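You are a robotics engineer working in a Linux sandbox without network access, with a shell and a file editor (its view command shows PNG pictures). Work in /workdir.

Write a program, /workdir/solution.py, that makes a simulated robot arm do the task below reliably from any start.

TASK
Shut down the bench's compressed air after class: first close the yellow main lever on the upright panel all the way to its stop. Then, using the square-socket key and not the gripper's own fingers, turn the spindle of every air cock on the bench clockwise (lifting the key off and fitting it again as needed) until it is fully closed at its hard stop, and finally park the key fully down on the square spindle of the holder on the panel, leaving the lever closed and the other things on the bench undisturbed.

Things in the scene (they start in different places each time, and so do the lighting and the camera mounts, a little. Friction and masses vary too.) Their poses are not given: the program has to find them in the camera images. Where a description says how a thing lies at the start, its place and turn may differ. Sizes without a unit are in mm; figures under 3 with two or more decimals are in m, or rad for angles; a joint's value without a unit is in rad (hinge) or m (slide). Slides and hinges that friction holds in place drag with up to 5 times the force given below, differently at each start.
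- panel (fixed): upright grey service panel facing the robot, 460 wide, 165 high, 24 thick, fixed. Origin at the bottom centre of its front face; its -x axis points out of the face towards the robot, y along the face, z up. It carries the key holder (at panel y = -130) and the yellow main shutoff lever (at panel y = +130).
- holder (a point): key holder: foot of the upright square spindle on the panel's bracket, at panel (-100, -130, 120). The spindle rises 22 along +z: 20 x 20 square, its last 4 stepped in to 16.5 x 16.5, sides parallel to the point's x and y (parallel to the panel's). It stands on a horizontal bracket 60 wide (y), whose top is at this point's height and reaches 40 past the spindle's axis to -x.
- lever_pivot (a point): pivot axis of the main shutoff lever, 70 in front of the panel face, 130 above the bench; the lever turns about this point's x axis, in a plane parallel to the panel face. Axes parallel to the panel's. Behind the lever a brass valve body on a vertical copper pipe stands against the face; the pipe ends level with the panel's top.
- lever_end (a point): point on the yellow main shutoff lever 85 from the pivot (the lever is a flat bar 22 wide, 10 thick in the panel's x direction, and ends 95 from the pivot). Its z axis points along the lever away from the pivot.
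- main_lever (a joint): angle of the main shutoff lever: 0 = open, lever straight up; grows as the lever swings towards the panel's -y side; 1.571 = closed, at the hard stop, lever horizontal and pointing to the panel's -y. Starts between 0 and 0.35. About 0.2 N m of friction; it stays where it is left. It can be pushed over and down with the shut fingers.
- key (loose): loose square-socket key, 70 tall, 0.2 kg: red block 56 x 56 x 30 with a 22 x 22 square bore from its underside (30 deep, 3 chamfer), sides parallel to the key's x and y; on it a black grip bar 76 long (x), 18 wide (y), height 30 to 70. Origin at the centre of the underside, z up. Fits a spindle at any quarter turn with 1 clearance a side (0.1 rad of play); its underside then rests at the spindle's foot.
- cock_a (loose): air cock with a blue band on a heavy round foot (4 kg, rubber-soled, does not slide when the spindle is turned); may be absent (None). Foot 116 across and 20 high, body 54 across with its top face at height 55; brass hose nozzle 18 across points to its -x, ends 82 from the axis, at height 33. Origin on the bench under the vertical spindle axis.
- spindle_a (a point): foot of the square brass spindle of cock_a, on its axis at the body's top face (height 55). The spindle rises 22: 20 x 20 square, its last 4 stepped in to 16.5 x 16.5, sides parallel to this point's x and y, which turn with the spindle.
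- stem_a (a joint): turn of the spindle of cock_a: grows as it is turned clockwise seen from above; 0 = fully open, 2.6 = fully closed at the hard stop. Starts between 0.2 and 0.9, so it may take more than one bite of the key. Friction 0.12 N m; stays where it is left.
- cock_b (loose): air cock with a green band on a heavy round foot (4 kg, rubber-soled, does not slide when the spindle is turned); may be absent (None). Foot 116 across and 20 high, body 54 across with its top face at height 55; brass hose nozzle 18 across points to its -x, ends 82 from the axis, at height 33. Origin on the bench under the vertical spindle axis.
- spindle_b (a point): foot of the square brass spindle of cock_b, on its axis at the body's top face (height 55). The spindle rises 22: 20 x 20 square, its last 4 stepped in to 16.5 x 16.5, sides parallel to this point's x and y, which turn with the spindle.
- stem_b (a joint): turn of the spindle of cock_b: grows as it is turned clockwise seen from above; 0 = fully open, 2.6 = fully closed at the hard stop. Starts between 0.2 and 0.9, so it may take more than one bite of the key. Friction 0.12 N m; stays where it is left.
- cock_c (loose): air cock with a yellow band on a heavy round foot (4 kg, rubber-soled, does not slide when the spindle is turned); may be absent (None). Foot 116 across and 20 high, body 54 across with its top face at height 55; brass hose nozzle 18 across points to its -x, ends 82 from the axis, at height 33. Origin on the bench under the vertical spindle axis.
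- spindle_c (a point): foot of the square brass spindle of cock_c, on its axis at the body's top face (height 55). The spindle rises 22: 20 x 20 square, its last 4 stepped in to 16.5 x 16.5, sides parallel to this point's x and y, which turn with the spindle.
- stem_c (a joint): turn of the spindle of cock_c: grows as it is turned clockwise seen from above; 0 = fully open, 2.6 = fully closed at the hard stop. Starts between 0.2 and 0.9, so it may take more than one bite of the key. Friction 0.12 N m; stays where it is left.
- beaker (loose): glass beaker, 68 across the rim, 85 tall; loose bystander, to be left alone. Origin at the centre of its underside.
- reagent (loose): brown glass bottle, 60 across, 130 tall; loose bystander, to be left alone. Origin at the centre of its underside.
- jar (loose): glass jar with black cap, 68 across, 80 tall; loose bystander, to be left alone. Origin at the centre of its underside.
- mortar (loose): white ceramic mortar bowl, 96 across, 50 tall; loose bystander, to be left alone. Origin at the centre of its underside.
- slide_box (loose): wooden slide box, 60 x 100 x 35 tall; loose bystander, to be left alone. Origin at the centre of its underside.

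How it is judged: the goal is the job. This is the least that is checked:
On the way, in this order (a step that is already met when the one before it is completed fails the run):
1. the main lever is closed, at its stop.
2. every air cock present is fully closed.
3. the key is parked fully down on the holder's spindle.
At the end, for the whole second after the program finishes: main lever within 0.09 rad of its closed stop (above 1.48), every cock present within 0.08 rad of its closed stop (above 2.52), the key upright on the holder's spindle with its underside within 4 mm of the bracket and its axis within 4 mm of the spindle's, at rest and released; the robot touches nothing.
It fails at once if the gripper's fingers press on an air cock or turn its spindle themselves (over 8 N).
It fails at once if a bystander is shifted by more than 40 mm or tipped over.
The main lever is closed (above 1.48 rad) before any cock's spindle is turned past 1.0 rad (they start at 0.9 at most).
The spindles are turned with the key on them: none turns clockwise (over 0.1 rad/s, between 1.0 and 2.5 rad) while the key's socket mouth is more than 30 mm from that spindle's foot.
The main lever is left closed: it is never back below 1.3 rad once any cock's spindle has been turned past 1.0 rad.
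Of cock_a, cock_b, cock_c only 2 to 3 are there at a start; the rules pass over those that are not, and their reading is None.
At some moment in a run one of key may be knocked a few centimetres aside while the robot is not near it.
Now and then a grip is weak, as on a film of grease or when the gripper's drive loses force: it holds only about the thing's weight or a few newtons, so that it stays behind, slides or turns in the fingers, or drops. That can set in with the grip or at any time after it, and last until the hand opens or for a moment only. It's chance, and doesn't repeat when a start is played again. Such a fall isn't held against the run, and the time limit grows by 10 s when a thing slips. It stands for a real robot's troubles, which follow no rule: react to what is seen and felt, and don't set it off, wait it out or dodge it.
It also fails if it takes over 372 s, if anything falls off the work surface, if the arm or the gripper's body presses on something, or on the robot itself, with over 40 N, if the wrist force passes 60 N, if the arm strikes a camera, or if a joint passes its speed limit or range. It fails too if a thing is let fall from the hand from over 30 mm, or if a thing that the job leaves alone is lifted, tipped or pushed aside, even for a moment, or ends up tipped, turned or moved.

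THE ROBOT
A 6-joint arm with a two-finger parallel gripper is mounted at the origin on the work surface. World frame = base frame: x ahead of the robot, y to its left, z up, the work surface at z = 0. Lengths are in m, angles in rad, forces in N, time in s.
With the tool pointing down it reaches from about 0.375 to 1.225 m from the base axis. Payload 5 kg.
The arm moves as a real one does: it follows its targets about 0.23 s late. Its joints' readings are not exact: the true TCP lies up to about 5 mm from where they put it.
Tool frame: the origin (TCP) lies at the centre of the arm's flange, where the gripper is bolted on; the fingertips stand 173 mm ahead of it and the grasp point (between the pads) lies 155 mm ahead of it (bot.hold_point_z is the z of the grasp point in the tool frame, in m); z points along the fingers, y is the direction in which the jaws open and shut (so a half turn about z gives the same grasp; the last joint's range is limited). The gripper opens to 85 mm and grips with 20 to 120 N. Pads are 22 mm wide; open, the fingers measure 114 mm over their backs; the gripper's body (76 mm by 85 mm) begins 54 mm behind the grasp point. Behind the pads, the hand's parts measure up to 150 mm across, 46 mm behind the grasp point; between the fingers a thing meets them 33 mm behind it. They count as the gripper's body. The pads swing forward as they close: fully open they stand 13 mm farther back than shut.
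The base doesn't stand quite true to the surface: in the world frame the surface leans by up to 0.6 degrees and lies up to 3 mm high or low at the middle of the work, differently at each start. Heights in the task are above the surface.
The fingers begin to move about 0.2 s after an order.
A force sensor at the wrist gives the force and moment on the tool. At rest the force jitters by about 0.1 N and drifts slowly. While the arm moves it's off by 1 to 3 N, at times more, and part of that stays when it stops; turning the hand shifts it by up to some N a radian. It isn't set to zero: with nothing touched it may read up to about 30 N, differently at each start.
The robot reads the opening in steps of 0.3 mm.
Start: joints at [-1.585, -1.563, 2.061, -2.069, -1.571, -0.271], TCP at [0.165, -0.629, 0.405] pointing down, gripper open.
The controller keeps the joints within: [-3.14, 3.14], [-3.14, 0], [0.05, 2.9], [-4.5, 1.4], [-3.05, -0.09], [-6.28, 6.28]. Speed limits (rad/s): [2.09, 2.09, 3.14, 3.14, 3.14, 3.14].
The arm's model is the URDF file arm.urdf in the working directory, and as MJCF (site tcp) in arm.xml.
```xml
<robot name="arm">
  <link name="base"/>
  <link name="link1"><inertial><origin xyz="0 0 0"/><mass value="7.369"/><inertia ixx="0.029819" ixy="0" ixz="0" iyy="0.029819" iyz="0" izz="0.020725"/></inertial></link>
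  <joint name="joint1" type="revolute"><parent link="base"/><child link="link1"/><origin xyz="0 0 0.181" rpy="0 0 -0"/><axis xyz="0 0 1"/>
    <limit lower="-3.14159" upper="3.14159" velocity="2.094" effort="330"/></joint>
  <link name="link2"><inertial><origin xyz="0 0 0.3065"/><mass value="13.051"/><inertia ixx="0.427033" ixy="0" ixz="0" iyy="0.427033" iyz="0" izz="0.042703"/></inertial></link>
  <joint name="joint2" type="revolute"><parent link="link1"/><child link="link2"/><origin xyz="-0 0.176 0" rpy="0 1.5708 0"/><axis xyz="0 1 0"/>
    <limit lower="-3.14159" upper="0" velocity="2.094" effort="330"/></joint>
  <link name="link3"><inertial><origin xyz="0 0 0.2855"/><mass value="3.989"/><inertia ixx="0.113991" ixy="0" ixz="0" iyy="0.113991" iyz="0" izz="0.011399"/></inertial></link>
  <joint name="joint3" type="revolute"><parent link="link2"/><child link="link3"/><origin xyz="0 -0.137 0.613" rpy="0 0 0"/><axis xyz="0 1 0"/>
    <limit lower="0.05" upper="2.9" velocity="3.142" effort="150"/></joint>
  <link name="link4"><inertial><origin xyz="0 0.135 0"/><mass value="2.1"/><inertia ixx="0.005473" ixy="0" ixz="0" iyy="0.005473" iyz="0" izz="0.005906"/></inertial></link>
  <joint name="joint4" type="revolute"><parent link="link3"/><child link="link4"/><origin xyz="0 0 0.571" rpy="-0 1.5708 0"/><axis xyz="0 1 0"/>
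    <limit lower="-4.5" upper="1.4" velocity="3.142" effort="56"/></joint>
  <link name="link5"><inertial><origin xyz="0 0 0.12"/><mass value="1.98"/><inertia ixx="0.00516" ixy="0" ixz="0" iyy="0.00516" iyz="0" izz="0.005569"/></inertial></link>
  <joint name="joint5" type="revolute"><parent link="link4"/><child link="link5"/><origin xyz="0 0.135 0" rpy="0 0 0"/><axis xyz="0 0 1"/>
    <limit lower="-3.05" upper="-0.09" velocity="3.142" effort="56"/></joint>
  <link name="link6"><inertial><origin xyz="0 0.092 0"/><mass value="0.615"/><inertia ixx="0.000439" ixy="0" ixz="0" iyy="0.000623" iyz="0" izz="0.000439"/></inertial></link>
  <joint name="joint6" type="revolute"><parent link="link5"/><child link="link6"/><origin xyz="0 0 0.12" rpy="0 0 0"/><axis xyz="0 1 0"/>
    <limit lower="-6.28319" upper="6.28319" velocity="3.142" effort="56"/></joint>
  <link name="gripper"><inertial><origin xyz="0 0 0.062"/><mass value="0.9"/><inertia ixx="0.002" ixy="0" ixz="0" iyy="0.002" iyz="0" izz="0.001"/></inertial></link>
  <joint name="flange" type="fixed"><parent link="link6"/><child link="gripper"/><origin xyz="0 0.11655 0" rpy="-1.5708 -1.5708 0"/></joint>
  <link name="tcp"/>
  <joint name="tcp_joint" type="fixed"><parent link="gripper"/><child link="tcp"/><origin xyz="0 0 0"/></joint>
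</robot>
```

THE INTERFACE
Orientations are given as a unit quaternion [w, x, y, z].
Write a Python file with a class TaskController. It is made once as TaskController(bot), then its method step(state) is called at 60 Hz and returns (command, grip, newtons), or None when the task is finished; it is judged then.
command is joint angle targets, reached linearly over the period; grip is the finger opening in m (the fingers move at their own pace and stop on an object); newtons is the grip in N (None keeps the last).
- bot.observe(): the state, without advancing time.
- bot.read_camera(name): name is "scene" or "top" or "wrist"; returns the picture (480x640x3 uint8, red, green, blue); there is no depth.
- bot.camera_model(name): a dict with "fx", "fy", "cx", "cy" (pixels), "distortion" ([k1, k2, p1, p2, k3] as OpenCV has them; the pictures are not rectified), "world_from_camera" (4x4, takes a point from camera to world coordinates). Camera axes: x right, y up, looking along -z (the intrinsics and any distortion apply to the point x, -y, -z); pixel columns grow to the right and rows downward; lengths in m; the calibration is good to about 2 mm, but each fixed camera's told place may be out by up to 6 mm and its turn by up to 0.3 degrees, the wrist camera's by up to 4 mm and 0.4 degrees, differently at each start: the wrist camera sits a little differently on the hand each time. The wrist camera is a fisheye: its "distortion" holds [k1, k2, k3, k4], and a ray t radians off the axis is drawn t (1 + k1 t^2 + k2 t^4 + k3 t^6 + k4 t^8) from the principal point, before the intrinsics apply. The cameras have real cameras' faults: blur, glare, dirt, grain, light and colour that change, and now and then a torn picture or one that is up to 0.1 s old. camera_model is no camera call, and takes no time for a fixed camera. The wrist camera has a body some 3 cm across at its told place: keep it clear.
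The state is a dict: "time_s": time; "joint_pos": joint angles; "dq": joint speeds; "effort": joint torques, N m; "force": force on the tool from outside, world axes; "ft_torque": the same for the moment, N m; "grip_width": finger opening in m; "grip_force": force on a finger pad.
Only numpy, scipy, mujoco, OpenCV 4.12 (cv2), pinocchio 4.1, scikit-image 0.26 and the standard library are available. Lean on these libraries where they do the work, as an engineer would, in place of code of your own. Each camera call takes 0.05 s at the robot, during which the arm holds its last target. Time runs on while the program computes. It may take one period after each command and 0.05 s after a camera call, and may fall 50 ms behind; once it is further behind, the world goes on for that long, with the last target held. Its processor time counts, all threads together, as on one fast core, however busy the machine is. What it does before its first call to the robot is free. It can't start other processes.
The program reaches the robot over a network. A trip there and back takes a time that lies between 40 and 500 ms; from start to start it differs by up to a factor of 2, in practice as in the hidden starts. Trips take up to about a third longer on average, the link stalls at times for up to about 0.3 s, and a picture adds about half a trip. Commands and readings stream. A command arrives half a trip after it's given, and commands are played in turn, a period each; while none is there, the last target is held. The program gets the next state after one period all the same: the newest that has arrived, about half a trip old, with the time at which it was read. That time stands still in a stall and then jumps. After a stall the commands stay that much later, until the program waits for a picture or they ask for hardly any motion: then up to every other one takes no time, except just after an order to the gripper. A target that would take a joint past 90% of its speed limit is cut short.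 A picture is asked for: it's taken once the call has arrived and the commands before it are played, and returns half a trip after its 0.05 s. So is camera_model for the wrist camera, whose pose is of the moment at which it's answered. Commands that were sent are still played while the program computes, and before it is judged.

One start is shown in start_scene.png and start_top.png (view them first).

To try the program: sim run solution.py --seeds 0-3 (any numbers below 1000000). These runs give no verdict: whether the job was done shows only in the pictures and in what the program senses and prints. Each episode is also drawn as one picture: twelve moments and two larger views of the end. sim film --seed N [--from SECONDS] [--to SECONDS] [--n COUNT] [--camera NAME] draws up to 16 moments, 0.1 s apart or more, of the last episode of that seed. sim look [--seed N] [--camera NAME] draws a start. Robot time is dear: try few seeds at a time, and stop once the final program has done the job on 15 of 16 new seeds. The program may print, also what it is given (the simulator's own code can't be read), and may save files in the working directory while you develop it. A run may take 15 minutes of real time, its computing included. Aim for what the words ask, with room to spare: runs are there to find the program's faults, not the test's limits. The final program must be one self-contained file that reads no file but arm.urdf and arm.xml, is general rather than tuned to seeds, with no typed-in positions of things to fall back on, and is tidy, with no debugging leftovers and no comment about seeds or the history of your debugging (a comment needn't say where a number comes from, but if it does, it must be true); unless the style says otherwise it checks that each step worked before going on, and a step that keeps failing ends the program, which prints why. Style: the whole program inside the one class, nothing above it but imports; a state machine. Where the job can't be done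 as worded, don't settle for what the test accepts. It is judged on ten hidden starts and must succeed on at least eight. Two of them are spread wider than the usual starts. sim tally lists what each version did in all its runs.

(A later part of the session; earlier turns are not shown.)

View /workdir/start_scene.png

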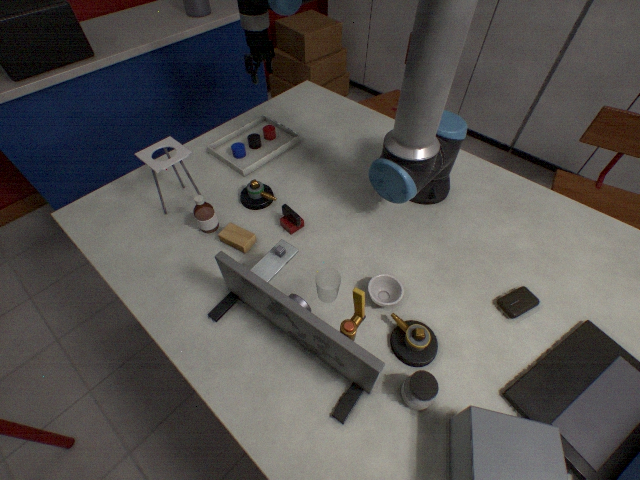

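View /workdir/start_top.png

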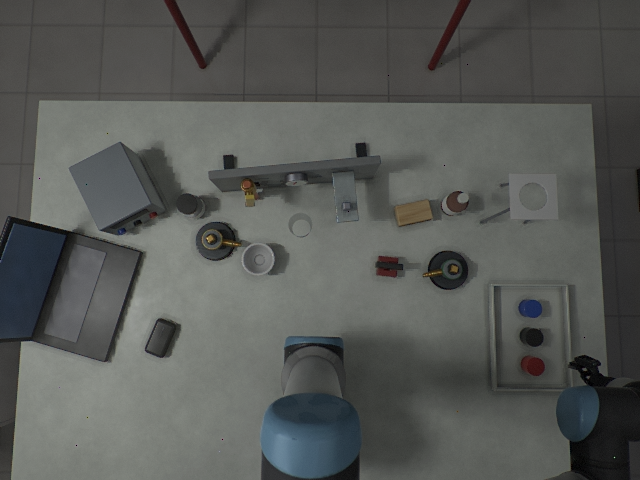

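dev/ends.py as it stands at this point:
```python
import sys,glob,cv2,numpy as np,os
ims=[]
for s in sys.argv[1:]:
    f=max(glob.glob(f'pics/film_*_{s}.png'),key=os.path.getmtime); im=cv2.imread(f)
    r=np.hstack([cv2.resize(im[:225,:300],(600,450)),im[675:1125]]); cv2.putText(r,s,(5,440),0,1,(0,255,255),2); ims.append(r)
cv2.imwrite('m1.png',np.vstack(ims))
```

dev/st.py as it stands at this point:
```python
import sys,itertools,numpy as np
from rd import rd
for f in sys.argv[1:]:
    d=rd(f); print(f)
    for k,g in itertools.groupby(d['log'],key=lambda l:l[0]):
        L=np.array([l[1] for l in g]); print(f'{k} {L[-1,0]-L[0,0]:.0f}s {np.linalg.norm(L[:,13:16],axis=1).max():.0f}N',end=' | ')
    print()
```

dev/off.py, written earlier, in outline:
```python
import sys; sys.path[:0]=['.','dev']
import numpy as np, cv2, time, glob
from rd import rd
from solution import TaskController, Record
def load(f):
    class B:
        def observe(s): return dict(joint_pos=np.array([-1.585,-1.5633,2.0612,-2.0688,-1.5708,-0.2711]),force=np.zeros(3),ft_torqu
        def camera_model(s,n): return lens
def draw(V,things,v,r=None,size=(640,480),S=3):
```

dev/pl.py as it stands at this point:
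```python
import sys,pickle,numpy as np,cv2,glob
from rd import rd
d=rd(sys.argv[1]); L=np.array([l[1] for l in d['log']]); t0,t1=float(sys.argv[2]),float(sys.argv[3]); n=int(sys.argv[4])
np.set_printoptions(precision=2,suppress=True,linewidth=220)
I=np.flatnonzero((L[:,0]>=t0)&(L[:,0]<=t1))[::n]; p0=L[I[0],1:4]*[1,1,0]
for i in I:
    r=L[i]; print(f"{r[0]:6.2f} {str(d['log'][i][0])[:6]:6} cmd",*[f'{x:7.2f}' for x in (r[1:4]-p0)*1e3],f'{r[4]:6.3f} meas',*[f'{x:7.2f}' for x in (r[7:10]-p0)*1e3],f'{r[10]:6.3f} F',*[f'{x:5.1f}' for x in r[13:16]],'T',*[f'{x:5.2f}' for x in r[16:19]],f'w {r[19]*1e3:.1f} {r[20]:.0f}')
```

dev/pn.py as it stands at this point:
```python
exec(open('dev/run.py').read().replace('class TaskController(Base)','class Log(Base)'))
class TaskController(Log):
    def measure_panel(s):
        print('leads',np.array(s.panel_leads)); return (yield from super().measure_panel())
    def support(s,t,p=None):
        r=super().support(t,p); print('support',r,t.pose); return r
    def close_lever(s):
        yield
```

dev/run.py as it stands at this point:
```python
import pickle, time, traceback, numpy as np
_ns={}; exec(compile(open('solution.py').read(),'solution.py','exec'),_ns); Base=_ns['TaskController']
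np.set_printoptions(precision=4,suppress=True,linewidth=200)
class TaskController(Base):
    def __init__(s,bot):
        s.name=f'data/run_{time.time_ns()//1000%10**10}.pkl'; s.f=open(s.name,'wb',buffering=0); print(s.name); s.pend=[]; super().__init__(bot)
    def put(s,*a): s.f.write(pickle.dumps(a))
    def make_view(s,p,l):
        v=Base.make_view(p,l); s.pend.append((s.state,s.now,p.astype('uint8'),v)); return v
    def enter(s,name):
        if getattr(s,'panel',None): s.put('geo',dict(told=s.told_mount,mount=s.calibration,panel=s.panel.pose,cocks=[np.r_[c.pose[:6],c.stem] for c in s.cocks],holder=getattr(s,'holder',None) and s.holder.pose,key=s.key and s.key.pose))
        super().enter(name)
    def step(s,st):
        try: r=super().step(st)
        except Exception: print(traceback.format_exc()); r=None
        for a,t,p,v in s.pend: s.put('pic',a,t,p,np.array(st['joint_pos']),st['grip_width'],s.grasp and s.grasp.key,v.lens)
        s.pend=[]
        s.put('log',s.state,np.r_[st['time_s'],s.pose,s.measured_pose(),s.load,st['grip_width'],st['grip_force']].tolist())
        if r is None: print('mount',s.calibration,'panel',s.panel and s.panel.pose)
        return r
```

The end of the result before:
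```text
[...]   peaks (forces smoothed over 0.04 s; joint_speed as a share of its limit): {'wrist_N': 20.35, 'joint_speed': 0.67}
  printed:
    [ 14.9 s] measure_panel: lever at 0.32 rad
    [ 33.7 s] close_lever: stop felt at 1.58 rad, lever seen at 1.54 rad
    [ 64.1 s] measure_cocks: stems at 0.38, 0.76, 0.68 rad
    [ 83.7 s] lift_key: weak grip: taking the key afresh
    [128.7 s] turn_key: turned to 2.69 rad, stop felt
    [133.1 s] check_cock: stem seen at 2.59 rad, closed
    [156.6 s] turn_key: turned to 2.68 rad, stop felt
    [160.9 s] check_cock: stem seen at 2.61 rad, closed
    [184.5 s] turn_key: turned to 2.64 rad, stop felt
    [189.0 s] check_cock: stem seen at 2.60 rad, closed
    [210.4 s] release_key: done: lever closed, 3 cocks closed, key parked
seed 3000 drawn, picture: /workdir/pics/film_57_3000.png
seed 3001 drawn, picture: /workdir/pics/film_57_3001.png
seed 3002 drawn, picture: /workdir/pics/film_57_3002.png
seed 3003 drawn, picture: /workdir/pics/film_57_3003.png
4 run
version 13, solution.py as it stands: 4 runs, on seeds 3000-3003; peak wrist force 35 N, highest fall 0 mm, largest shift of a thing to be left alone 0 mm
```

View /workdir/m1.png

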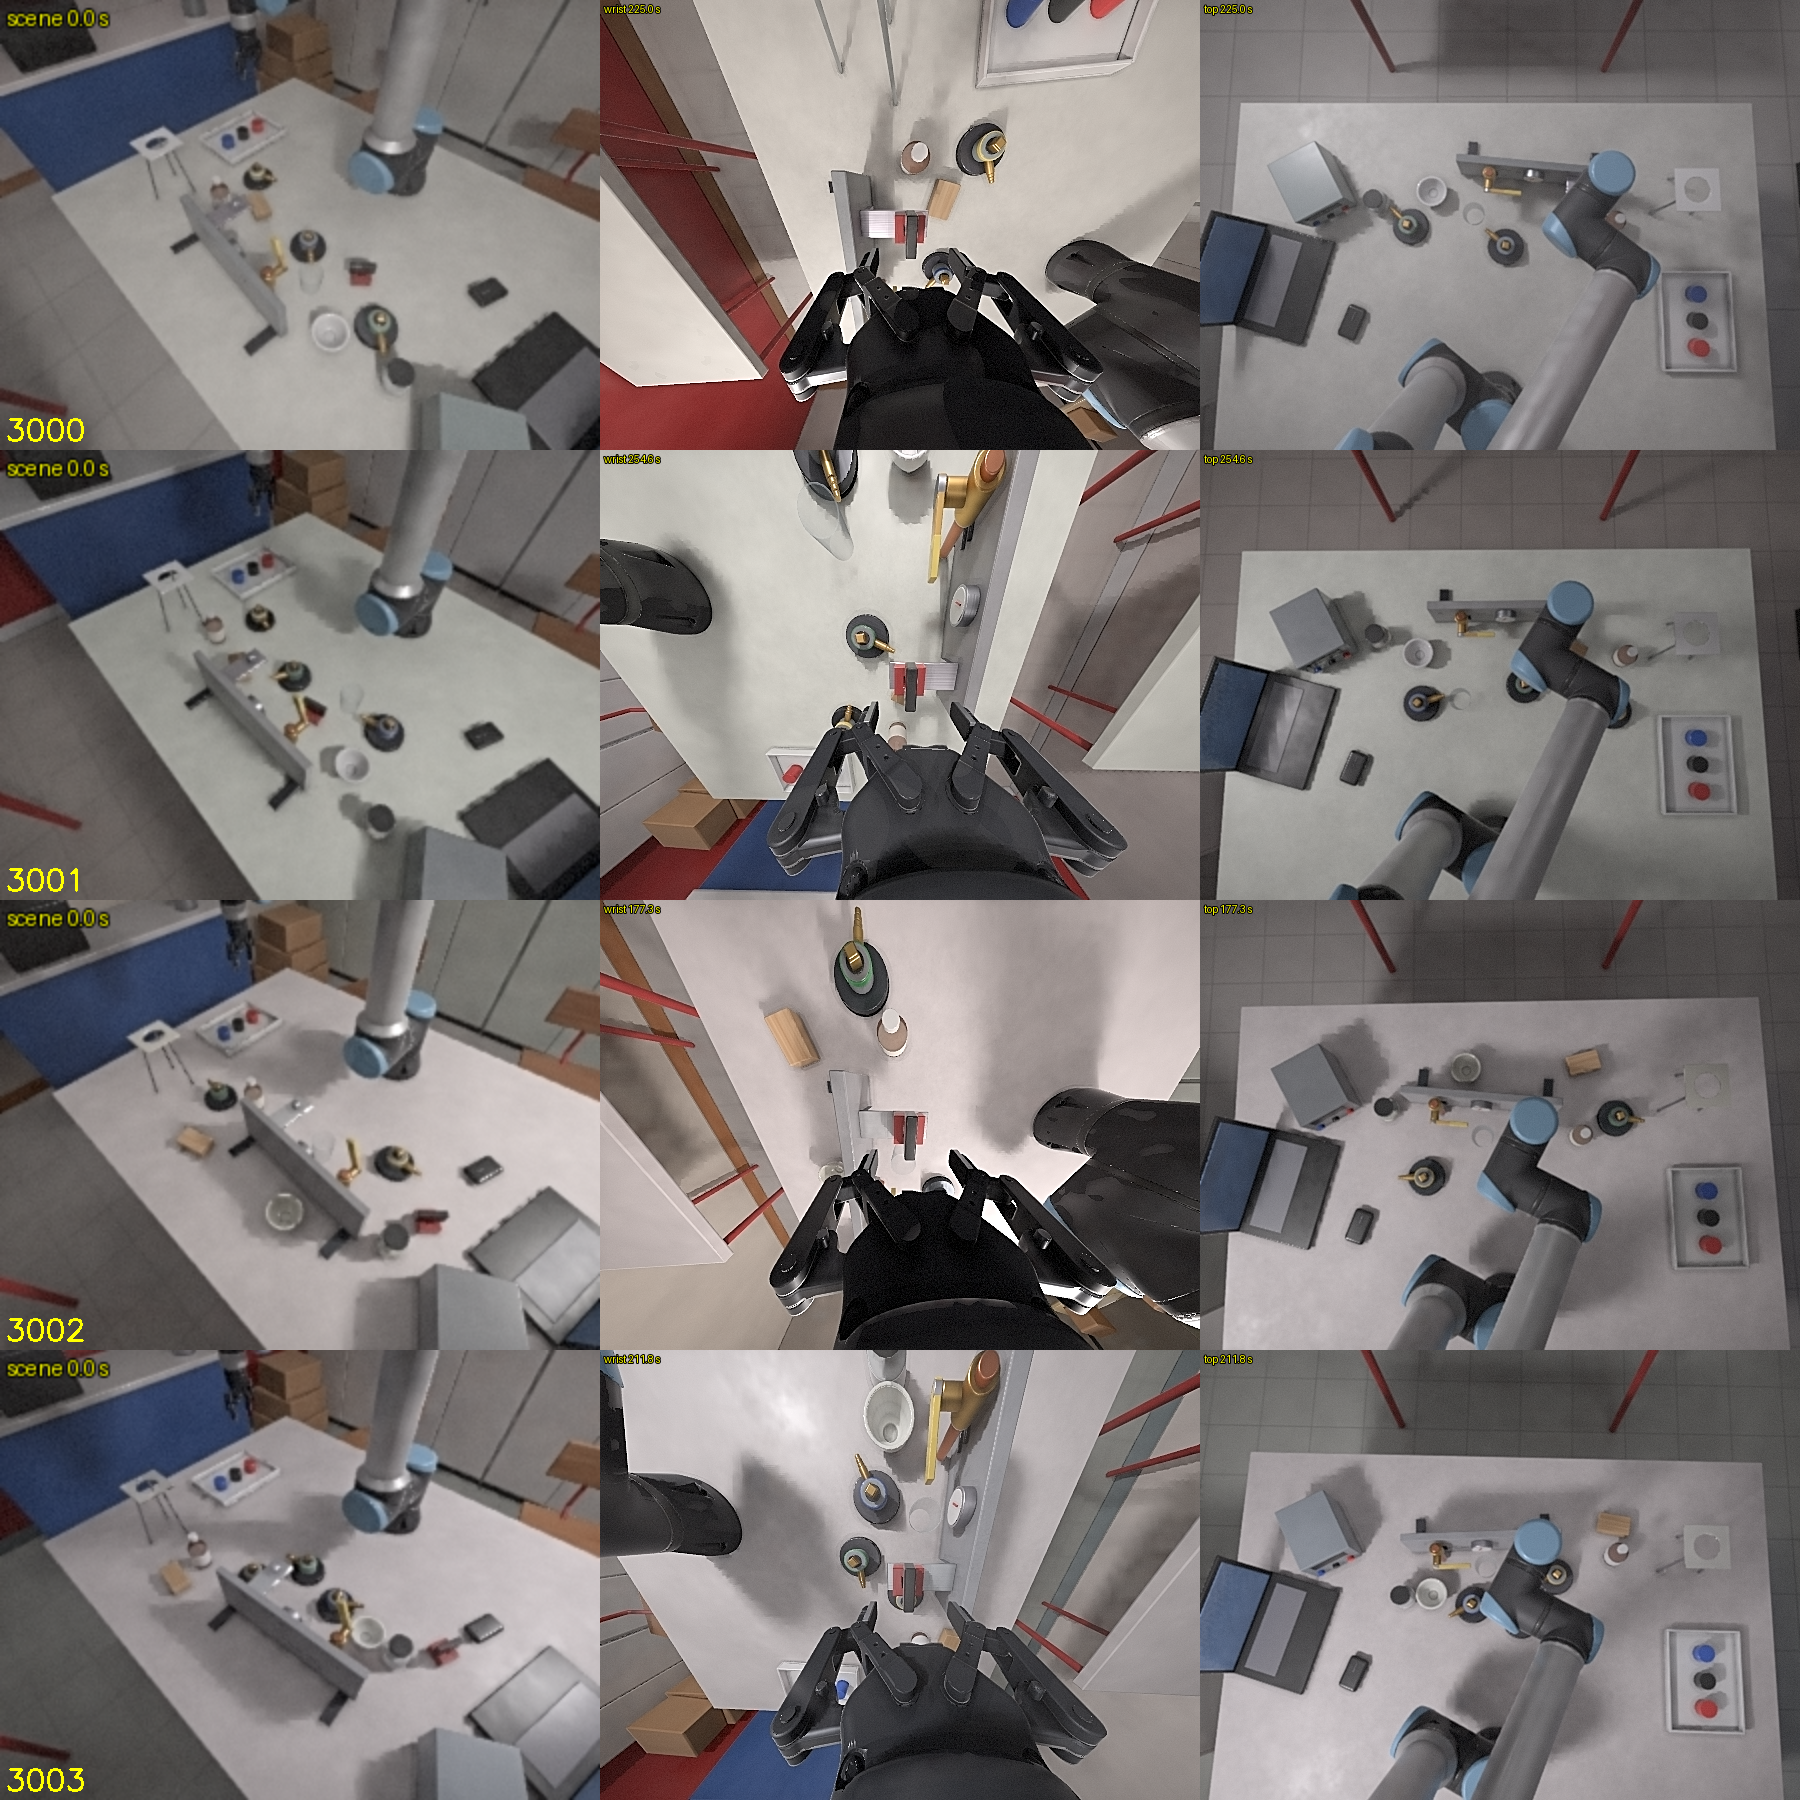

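```bash
cd /workdir && sim run solution.py --seeds 3004-3007 2>&1 | cut -c1-200; sim tally | tail -1; python dev/ends.py 3004 3005 3006 3007
```

View /workdir/m1.png

```text
seed 3004: ran (169.4 s, 7.22 s of it while the program computed)
  peaks (forces smoothed over 0.04 s; joint_speed as a share of its limit): {'wrist_N': 26.54, 'joint_speed': 0.59}
  printed:
    [ 15.7 s] measure_panel: lever at 0.28 rad
    [ 33.8 s] close_lever: stop felt at 1.57 rad, lever seen at 1.55 rad
    [ 63.5 s] measure_cocks: stems at 0.52, 0.60 rad
    [109.8 s] turn_key: turned to 2.64 rad, stop felt
    [114.5 s] check_cock: stem seen at 2.58 rad, closed
    [140.8 s] turn_key: turned to 2.68 rad, stop felt
    [145.3 s] check_cock: stem seen at 2.62 rad, closed
    [167.9 s] release_key: done: lever closed, 2 cocks closed, key parked
seed 3005: ran (155.5 s, 6.92 s of it while the program computed)
  peaks (forces smoothed over 0.04 s; joint_speed as a share of its limit): {'wrist_N': 16.85, 'joint_speed': 0.6}
  printed:
    [ 14.9 s] measure_panel: lever at 0.34 rad
    [ 33.3 s] close_lever: stop felt at 1.60 rad, lever seen at 1.55 rad
    [ 57.2 s] measure_cocks: stems at 0.64, 0.33 rad
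    [ 99.2 s] turn_key: turned to 2.65 rad, stop felt
    [103.4 s] check_cock: stem seen at 2.61 rad, closed
    [127.8 s] turn_key: turned to 2.63 rad, stop felt
    [131.9 s] check_cock: stem seen at 2.59 rad, closed
    [154.1 s] release_key: done: lever closed, 2 cocks closed, key parked
seed 3006: ran (159.82 s, 6.64 s of it while the program computed)
  peaks (forces smoothed over 0.04 s; joint_speed as a share of its limit): {'wrist_N': 18.08, 'joint_speed': 0.6}
  printed:
    [ 15.2 s] measure_panel: lever at 0.28 rad
    [ 33.5 s] close_lever: stop felt at 1.57 rad, lever seen at 1.53 rad
    [ 57.6 s] measure_cocks: stems at 0.71, 0.89 rad
    [103.3 s] turn_key: turned to 2.68 rad, stop felt
    [107.6 s] check_cock: stem seen at 2.63 rad, closed
    [131.4 s] turn_key: turned to 2.66 rad, stop felt
    [135.8 s] check_cock: stem seen at 2.62 rad, closed
    [158.4 s] release_key: done: lever closed, 2 cocks closed, key parked
seed 3007: ran (290.38 s, 10.62 s of it while the program computed)
  peaks (forces smoothed over 0.04 s; joint_speed as a share of its limit): {'wrist_N': 28.02, 'joint_speed': 0.58}
  printed:
    [ 15.1 s] measure_panel: lever at 0.09 rad
    [ 34.5 s] close_lever: stop felt at 1.59 rad, lever seen at 1.54 rad
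    [ 58.9 s] measure_cocks: stems at 0.26, 0.20 rad
    [ 81.3 s] lift_key: awkward grasp: standing the key on a free spot first
    [121.7 s] fit_key: the key has shifted in the fingers
    [195.9 s] fit_key: weak grip: taking the key afresh
    [224.6 s] lift_key: weak grip: taking the key afresh
    [253.3 s] lift_key: weak grip: taking the key afresh
    [282.0 s] lift_key: weak grip: taking the key afresh
    [288.5 s] find_key: giving up: grasp_key keeps failing
seed 3004 drawn, picture: /workdir/pics/film_61_3004.png
seed 3005 drawn, picture: /workdir/pics/film_61_3005.png
seed 3006 drawn, picture: /workdir/pics/film_61_3006.png
seed 3007 drawn, picture: /workdir/pics/film_61_3007.png
4 run
version 13, solution.py as it stands: 8 runs, on seeds 3000-3007; peak wrist force 35 N, highest fall 0 mm, largest shift of a thing to be left alone 2 mm
```

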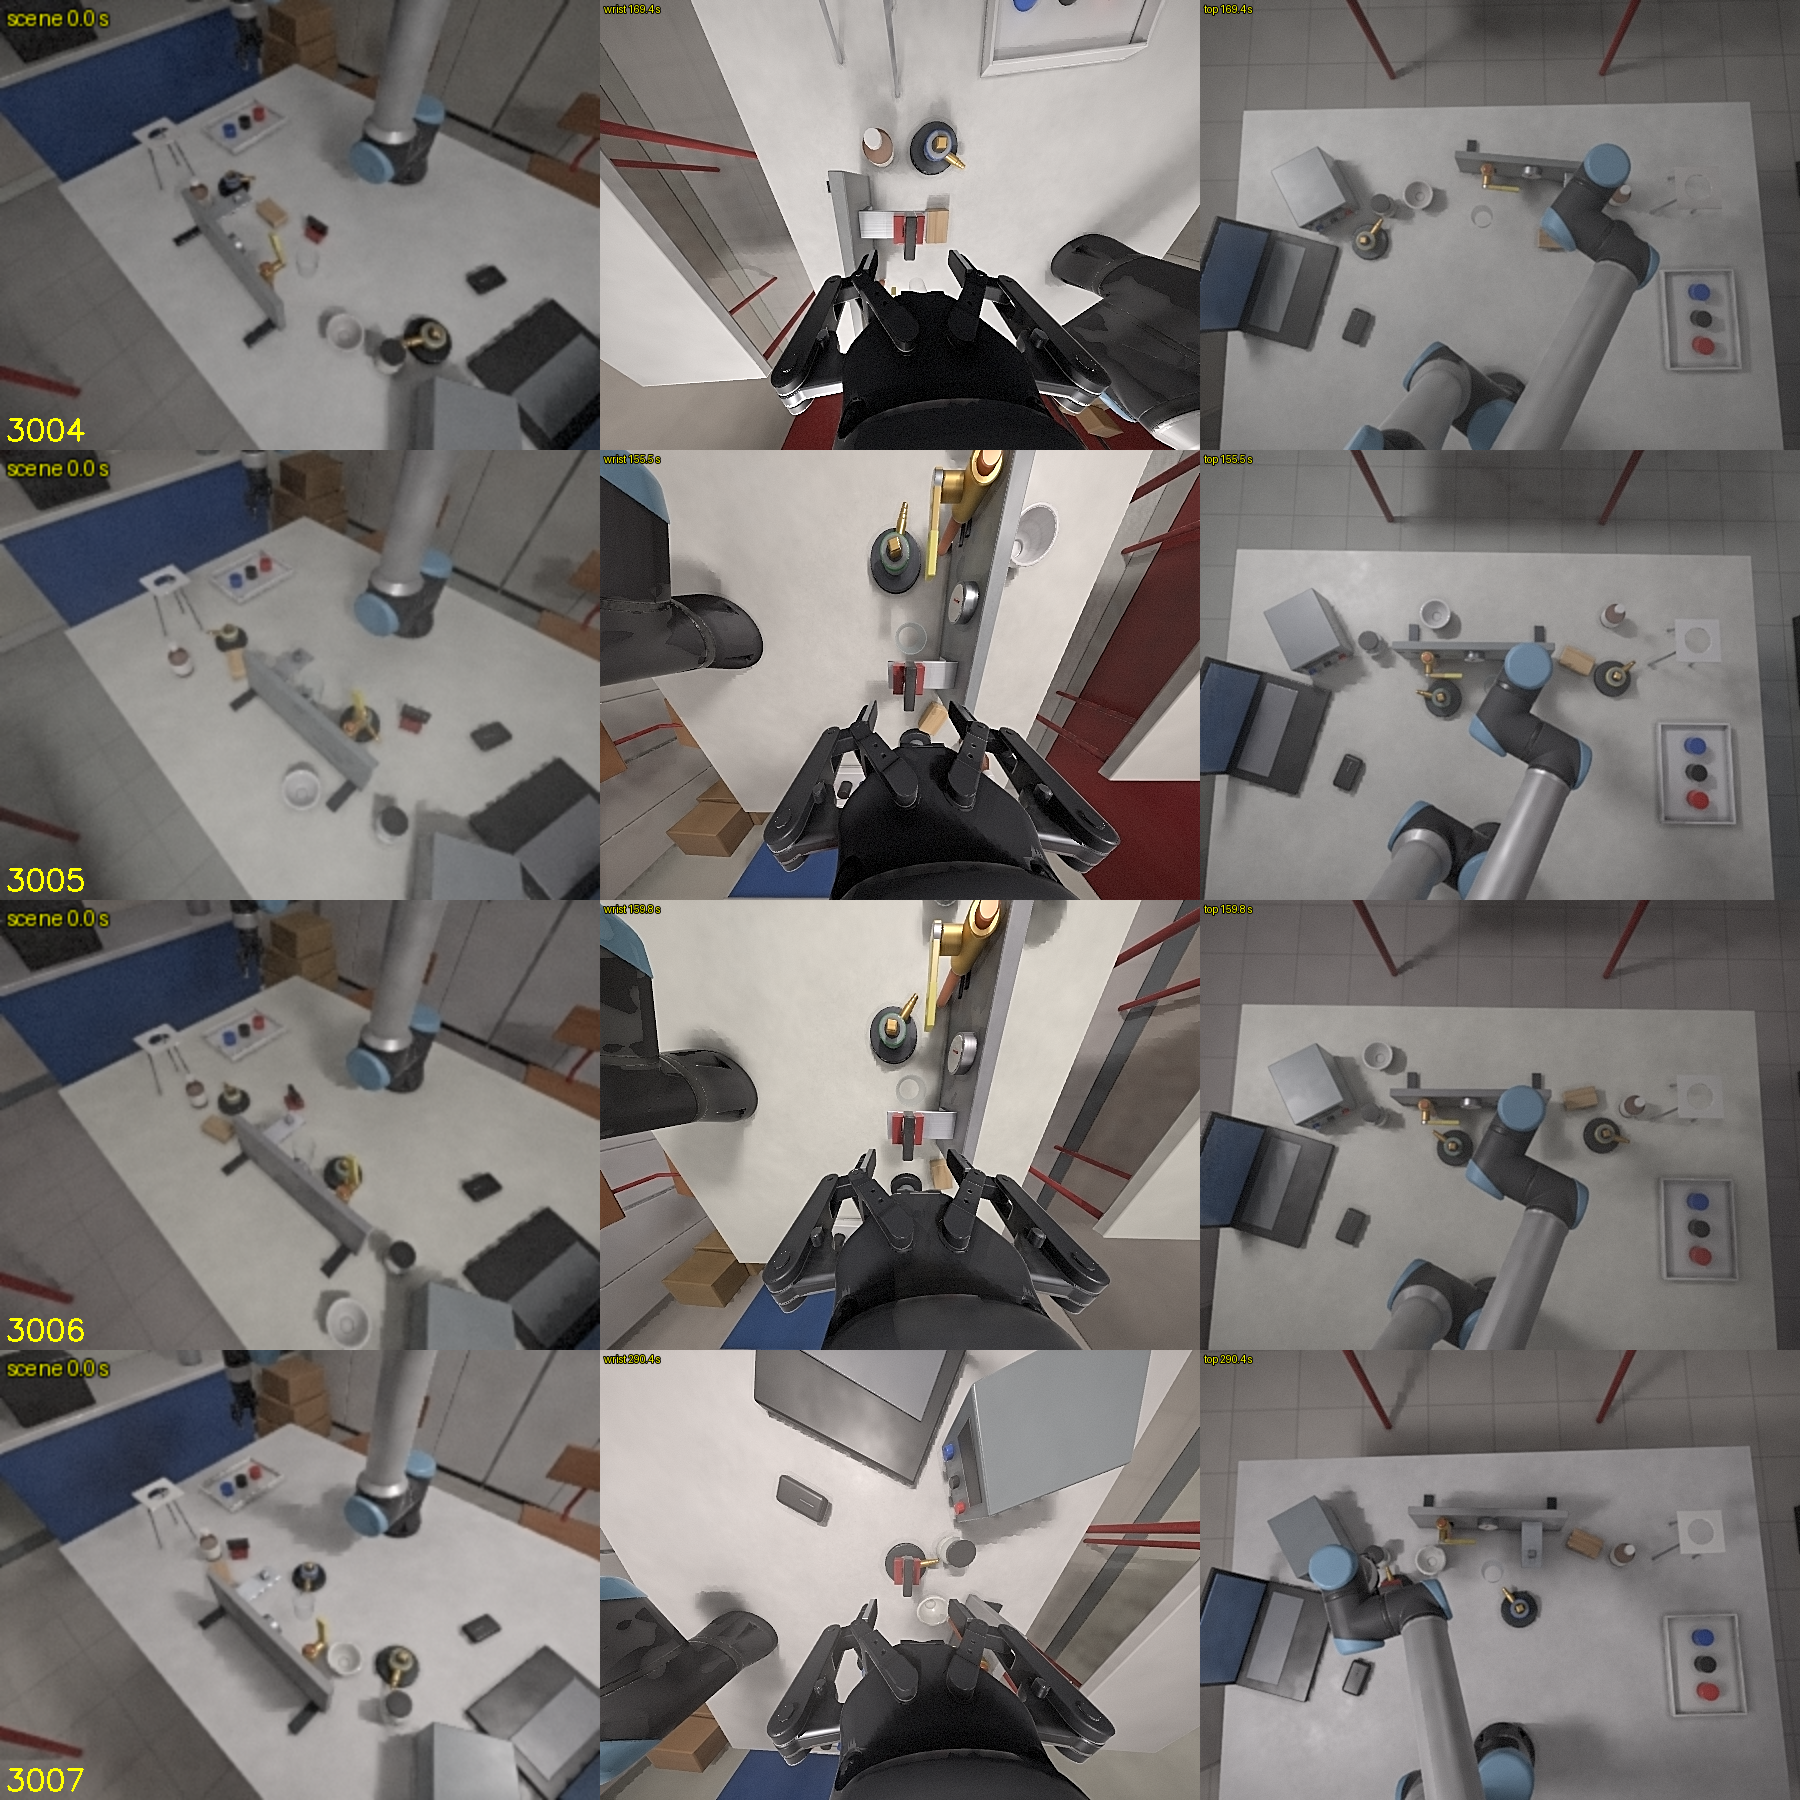

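```bash
cd /workdir && cat > dev/g.py <<'E'
exec(open('dev/run.py').read().replace('class TaskController(Base)','class Log(Base)'))
class TaskController(Log):
    TIME_LIMIT=200
    def see_grip(s,g):
        r=yield from super().see_grip(g); print(round(s.now,1),'grip',r,s.grasp.weak); return r
E
sim film --seed 3007 --from 72 --to 84 --n 12 --camera wrist; sim run dev/g.py --seeds 3007 2>&1 | cut -c1-200; sim tally | tail -2; ls -t pics | head -3
```

```text
picture: /workdir/pics/part_1_3007.png
seed 3007: ran (201.44 s, 7.76 s of it while the program computed)
  peaks (forces smoothed over 0.04 s; joint_speed as a share of its limit): {'wrist_N': 27.05, 'joint_speed': 0.58}
  printed:
    data/run_3369050424.pkl
    [ 14.7 s] measure_panel: lever at 0.09 rad
    [ 34.0 s] close_lever: stop felt at 1.59 rad, lever seen at 1.54 rad
    [ 58.6 s] measure_cocks: stems at 0.26, 0.20 rad
    [ 81.1 s] lift_key: awkward grasp: standing the key on a free spot first
    115.8 grip [-0.0015  0.0002 -0.0523  0.0002 -0.0007 -0.0058  0.    ] False
    117.3 grip [-0.0011  0.0002 -0.0522  0.0001 -0.0011 -0.0223  0.    ] False
    122.2 grip None False
    [122.2 s] fit_key: the key has shifted in the fingers
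    168.3 grip [-0.0013  0.0002 -0.0524  0.0003 -0.0007 -0.0081  0.    ] False
    169.8 grip [-0.0009  0.0002 -0.0524  0.0004 -0.0011 -0.0237  0.    ] False
    174.5 grip None False
    [174.5 s] fit_key: the key has shifted in the fingers
    [200.0 s] set_down: giving up: out of time
    mount [-0.0022  0.0006 -0.0002 -0.0055 -0.0052  0.0104  0.0019 -0.0007  0.0033 -0.0075] panel [ 0.6951  0.0234  0.001  -0.0535 -0.0061 -0.0009  1.571 ]
seed 3007 drawn, picture: /workdir/pics/film_62_3007.png
1 run
version 13, solution.py as it stands: 8 runs, on seeds 3000-3007; peak wrist force 35 N, highest fall 0 mm, largest shift of a thing to be left alone 2 mm
version 14, dev/g.py: 1 runs, on seeds 3007; peak wrist force 27 N, highest fall 0 mm, largest shift of a thing to be left alone 2 mm
film_62_3007.png
part_1_3007.png
film_61_3007.png
```

```bash
cd /workdir && python dev/st.py data/run_3369050424.pkl; cat > dev/b16.py <<'E'
from off import *
f='data/run_3369050424.pkl'; V=load(f); ims=[]
for v in V.views:
    if v.held is not None and v.state in('fit_key','lift_key'):
        v.joints=v.held=None; o=[]
        for slide, swing, schedule in ((0.003, 0.02, [(0, 4)]), (0.01, 0.2, [(18, 6), (6, 5), (0, 4)])):
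            key = V.thing(V.key_shape, [-.0013,0,-.0523,0,0,0,0], [slide, 0.0005, slide, 0.005, 0.003, swing, 0]); key.views.append(v)
            V.fit([key], schedule + [(0, 3), (0, 2)]); print(v.t,V.support(key),V.support(key,V.key_shape[:1]),key.pose)
            if slide<.01: ims.append(draw(V,[key],v,80,(500,400)))
sheet('m1.png',ims[:6],3)
E
python dev/b16.py; python dev/pl.py data/run_3369050424.pkl 72 82 25
```

View /workdir/m1.png

View /workdir/pics/part_1_3007.png

```text
data/run_3369050424.pkl
survey 1s 0N | measure_panel 13s 3N | close_lever 19s 27N | measure_cocks 24s 3N | find_key 4s 3N | grasp_key 13s 8N | lift_key 5s 5N | set_down 16s 5N | let_go 3s 9N | find_key 4s 3N | grasp_key 11s 10N | lift_key 3s 6N | fit_key 4s 3N | set_down 28s 5N | let_go 3s 9N | find_key 4s 3N | grasp_key 11s 10N | lift_key 3s 6N | fit_key 3s 4N | set_down 25s 3N | None 0s 0N | 
 72.00 grasp_ cmd    0.00    0.00  100.86 -3.837 meas    0.03   -0.02  115.26 -3.837 F   0.2   0.4  -0.1 T -0.00 -0.00 -0.00 w 31.0 0
 72.42 grasp_ cmd    0.00    0.00   89.59 -3.837 meas    0.02   -0.00   99.13 -3.837 F   0.0  -0.1   0.4 T -0.00  0.00 -0.00 w 31.0 0
 72.83 grasp_ cmd    0.00    0.00   86.11 -3.837 meas    0.01    0.01   88.99 -3.837 F   0.3   0.2   0.0 T -0.00 -0.00 -0.00 w 31.0 0
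 73.25 grasp_ cmd    0.00    0.00   79.83 -3.837 meas    0.00   -0.04   85.49 -3.837 F   0.2   0.0  -0.0 T -0.00 -0.00 -0.00 w 31.0 0
 73.67 grasp_ cmd    0.00    0.00   68.26 -3.837 meas    0.02   -0.02   78.15 -3.837 F   0.0   0.4  -0.1 T -0.00 -0.00 -0.00 w 31.0 0
 74.08 grasp_ cmd    0.00    0.00   56.91 -3.837 meas    0.02   -0.01   66.52 -3.837 F   0.2  -0.0   0.2 T  0.00 -0.00 -0.00 w 31.0 0
 74.50 grasp_ cmd    0.00    0.00   51.29 -3.837 meas    0.02   -0.02   55.95 -3.837 F  -0.0   0.2  -0.2 T -0.00 -0.00 -0.00 w 31.0 0
 74.92 grasp_ cmd    0.00    0.00   51.25 -3.837 meas   -0.03    0.03   51.51 -3.837 F  -0.0  -0.0   0.1 T -0.00 -0.01 -0.00 w 31.0 0
 75.33 grasp_ cmd    0.00    0.00   51.25 -3.837 meas    0.02   -0.01   51.28 -3.837 F   0.1  -0.0   0.0 T  0.00  0.00  0.00 w 31.0 0
 75.75 grasp_ cmd    0.00    0.00   51.25 -3.837 meas    0.22   -0.25   51.54 -3.837 F   0.1   0.4   5.0 T  0.07  0.10  0.00 w 16.2 99
 76.16 lift_k cmd    0.00    0.00   53.75 -3.837 meas    0.23   -0.30   51.60 -3.837 F   0.1   0.3   4.7 T  0.04  0.08  0.00 w 16.2 99
 76.58 lift_k cmd    0.00    0.00   61.23 -3.837 meas   -0.14    0.14   55.28 -3.837 F   0.5  -0.0  -2.3 T  0.03  0.04 -0.00 w 16.2 98
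 77.00 lift_k cmd   -0.04    0.00   63.28 -3.837 meas   -0.08    0.11   61.35 -3.837 F  -0.0   0.1  -2.3 T  0.03  0.04  0.00 w 16.2 98
 77.42 lift_k cmd   -3.29    0.00   63.28 -3.837 meas   -0.52    0.11   63.04 -3.837 F   0.4  -0.0  -2.5 T  0.03  0.04 -0.00 w 16.2 98
 77.83 lift_k cmd  -10.12    0.00   63.28 -3.837 meas   -4.26    0.12   63.13 -3.837 F   0.3  -0.1  -2.2 T  0.03  0.04 -0.00 w 16.2 98
 78.25 lift_k cmd  -18.28    0.00   63.28 -3.837 meas  -11.41    0.09   63.16 -3.837 F   0.2   0.0  -1.9 T  0.03  0.05 -0.00 w 16.2 98
 78.67 lift_k cmd  -25.56    0.00   63.28 -3.837 meas  -19.47    0.14   63.12 -3.837 F   0.3   0.0  -2.3 T  0.03  0.05 -0.00 w 16.2 98
 79.08 lift_k cmd  -29.70    0.00   63.28 -3.837 meas  -26.36    0.12   63.11 -3.837 F   0.2   0.0  -2.4 T  0.03  0.05  0.00 w 16.2 98
 79.50 lift_k cmd  -30.00    0.00   74.68 -3.837 meas  -29.78    0.14   63.21 -3.837 F   0.2   0.1  -2.3 T  0.03  0.05 -0.00 w 16.2 98
 79.92 lift_k cmd  -30.00    0.00  121.49 -3.837 meas  -30.09    0.11   81.05 -3.837 F   0.8   0.1  -2.3 T  0.03  0.04  0.00 w 16.2 98
 80.33 lift_k cmd  -30.00    0.00  182.36 -3.837 meas  -30.11    0.11  116.59 -3.837 F   0.1   0.3  -2.5 T  0.04  0.05  0.00 w 16.2 98
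 80.75 lift_k cmd  -30.00    0.00  233.05 -3.837 meas  -29.86   -0.18  168.87 -3.837 F   0.4  -0.2  -2.0 T  0.03  0.05 -0.00 w 16.2 98
 81.21 set_do cmd  -30.11    0.46  250.00 -3.837 meas  -29.90   -0.13  226.77 -3.837 F   0.4  -0.7  -1.8 T  0.03  0.04 -0.00 w 16.2 98
 81.63 set_do cmd  -39.11   36.20  250.00 -3.847 meas  -30.50    1.91  248.55 -3.837 F   0.4  -0.4  -2.1 T -0.03  0.03  0.00 w 16.2 98
Traceback (most recent call last):
  File "/workdir/dev/b16.py", line 4, in <module>
    if v.held is not None and v.state in('fit_key','lift_key'):
       ^^^^^^
AttributeError: 'types.SimpleNamespace' object has no attribute 'held'
```

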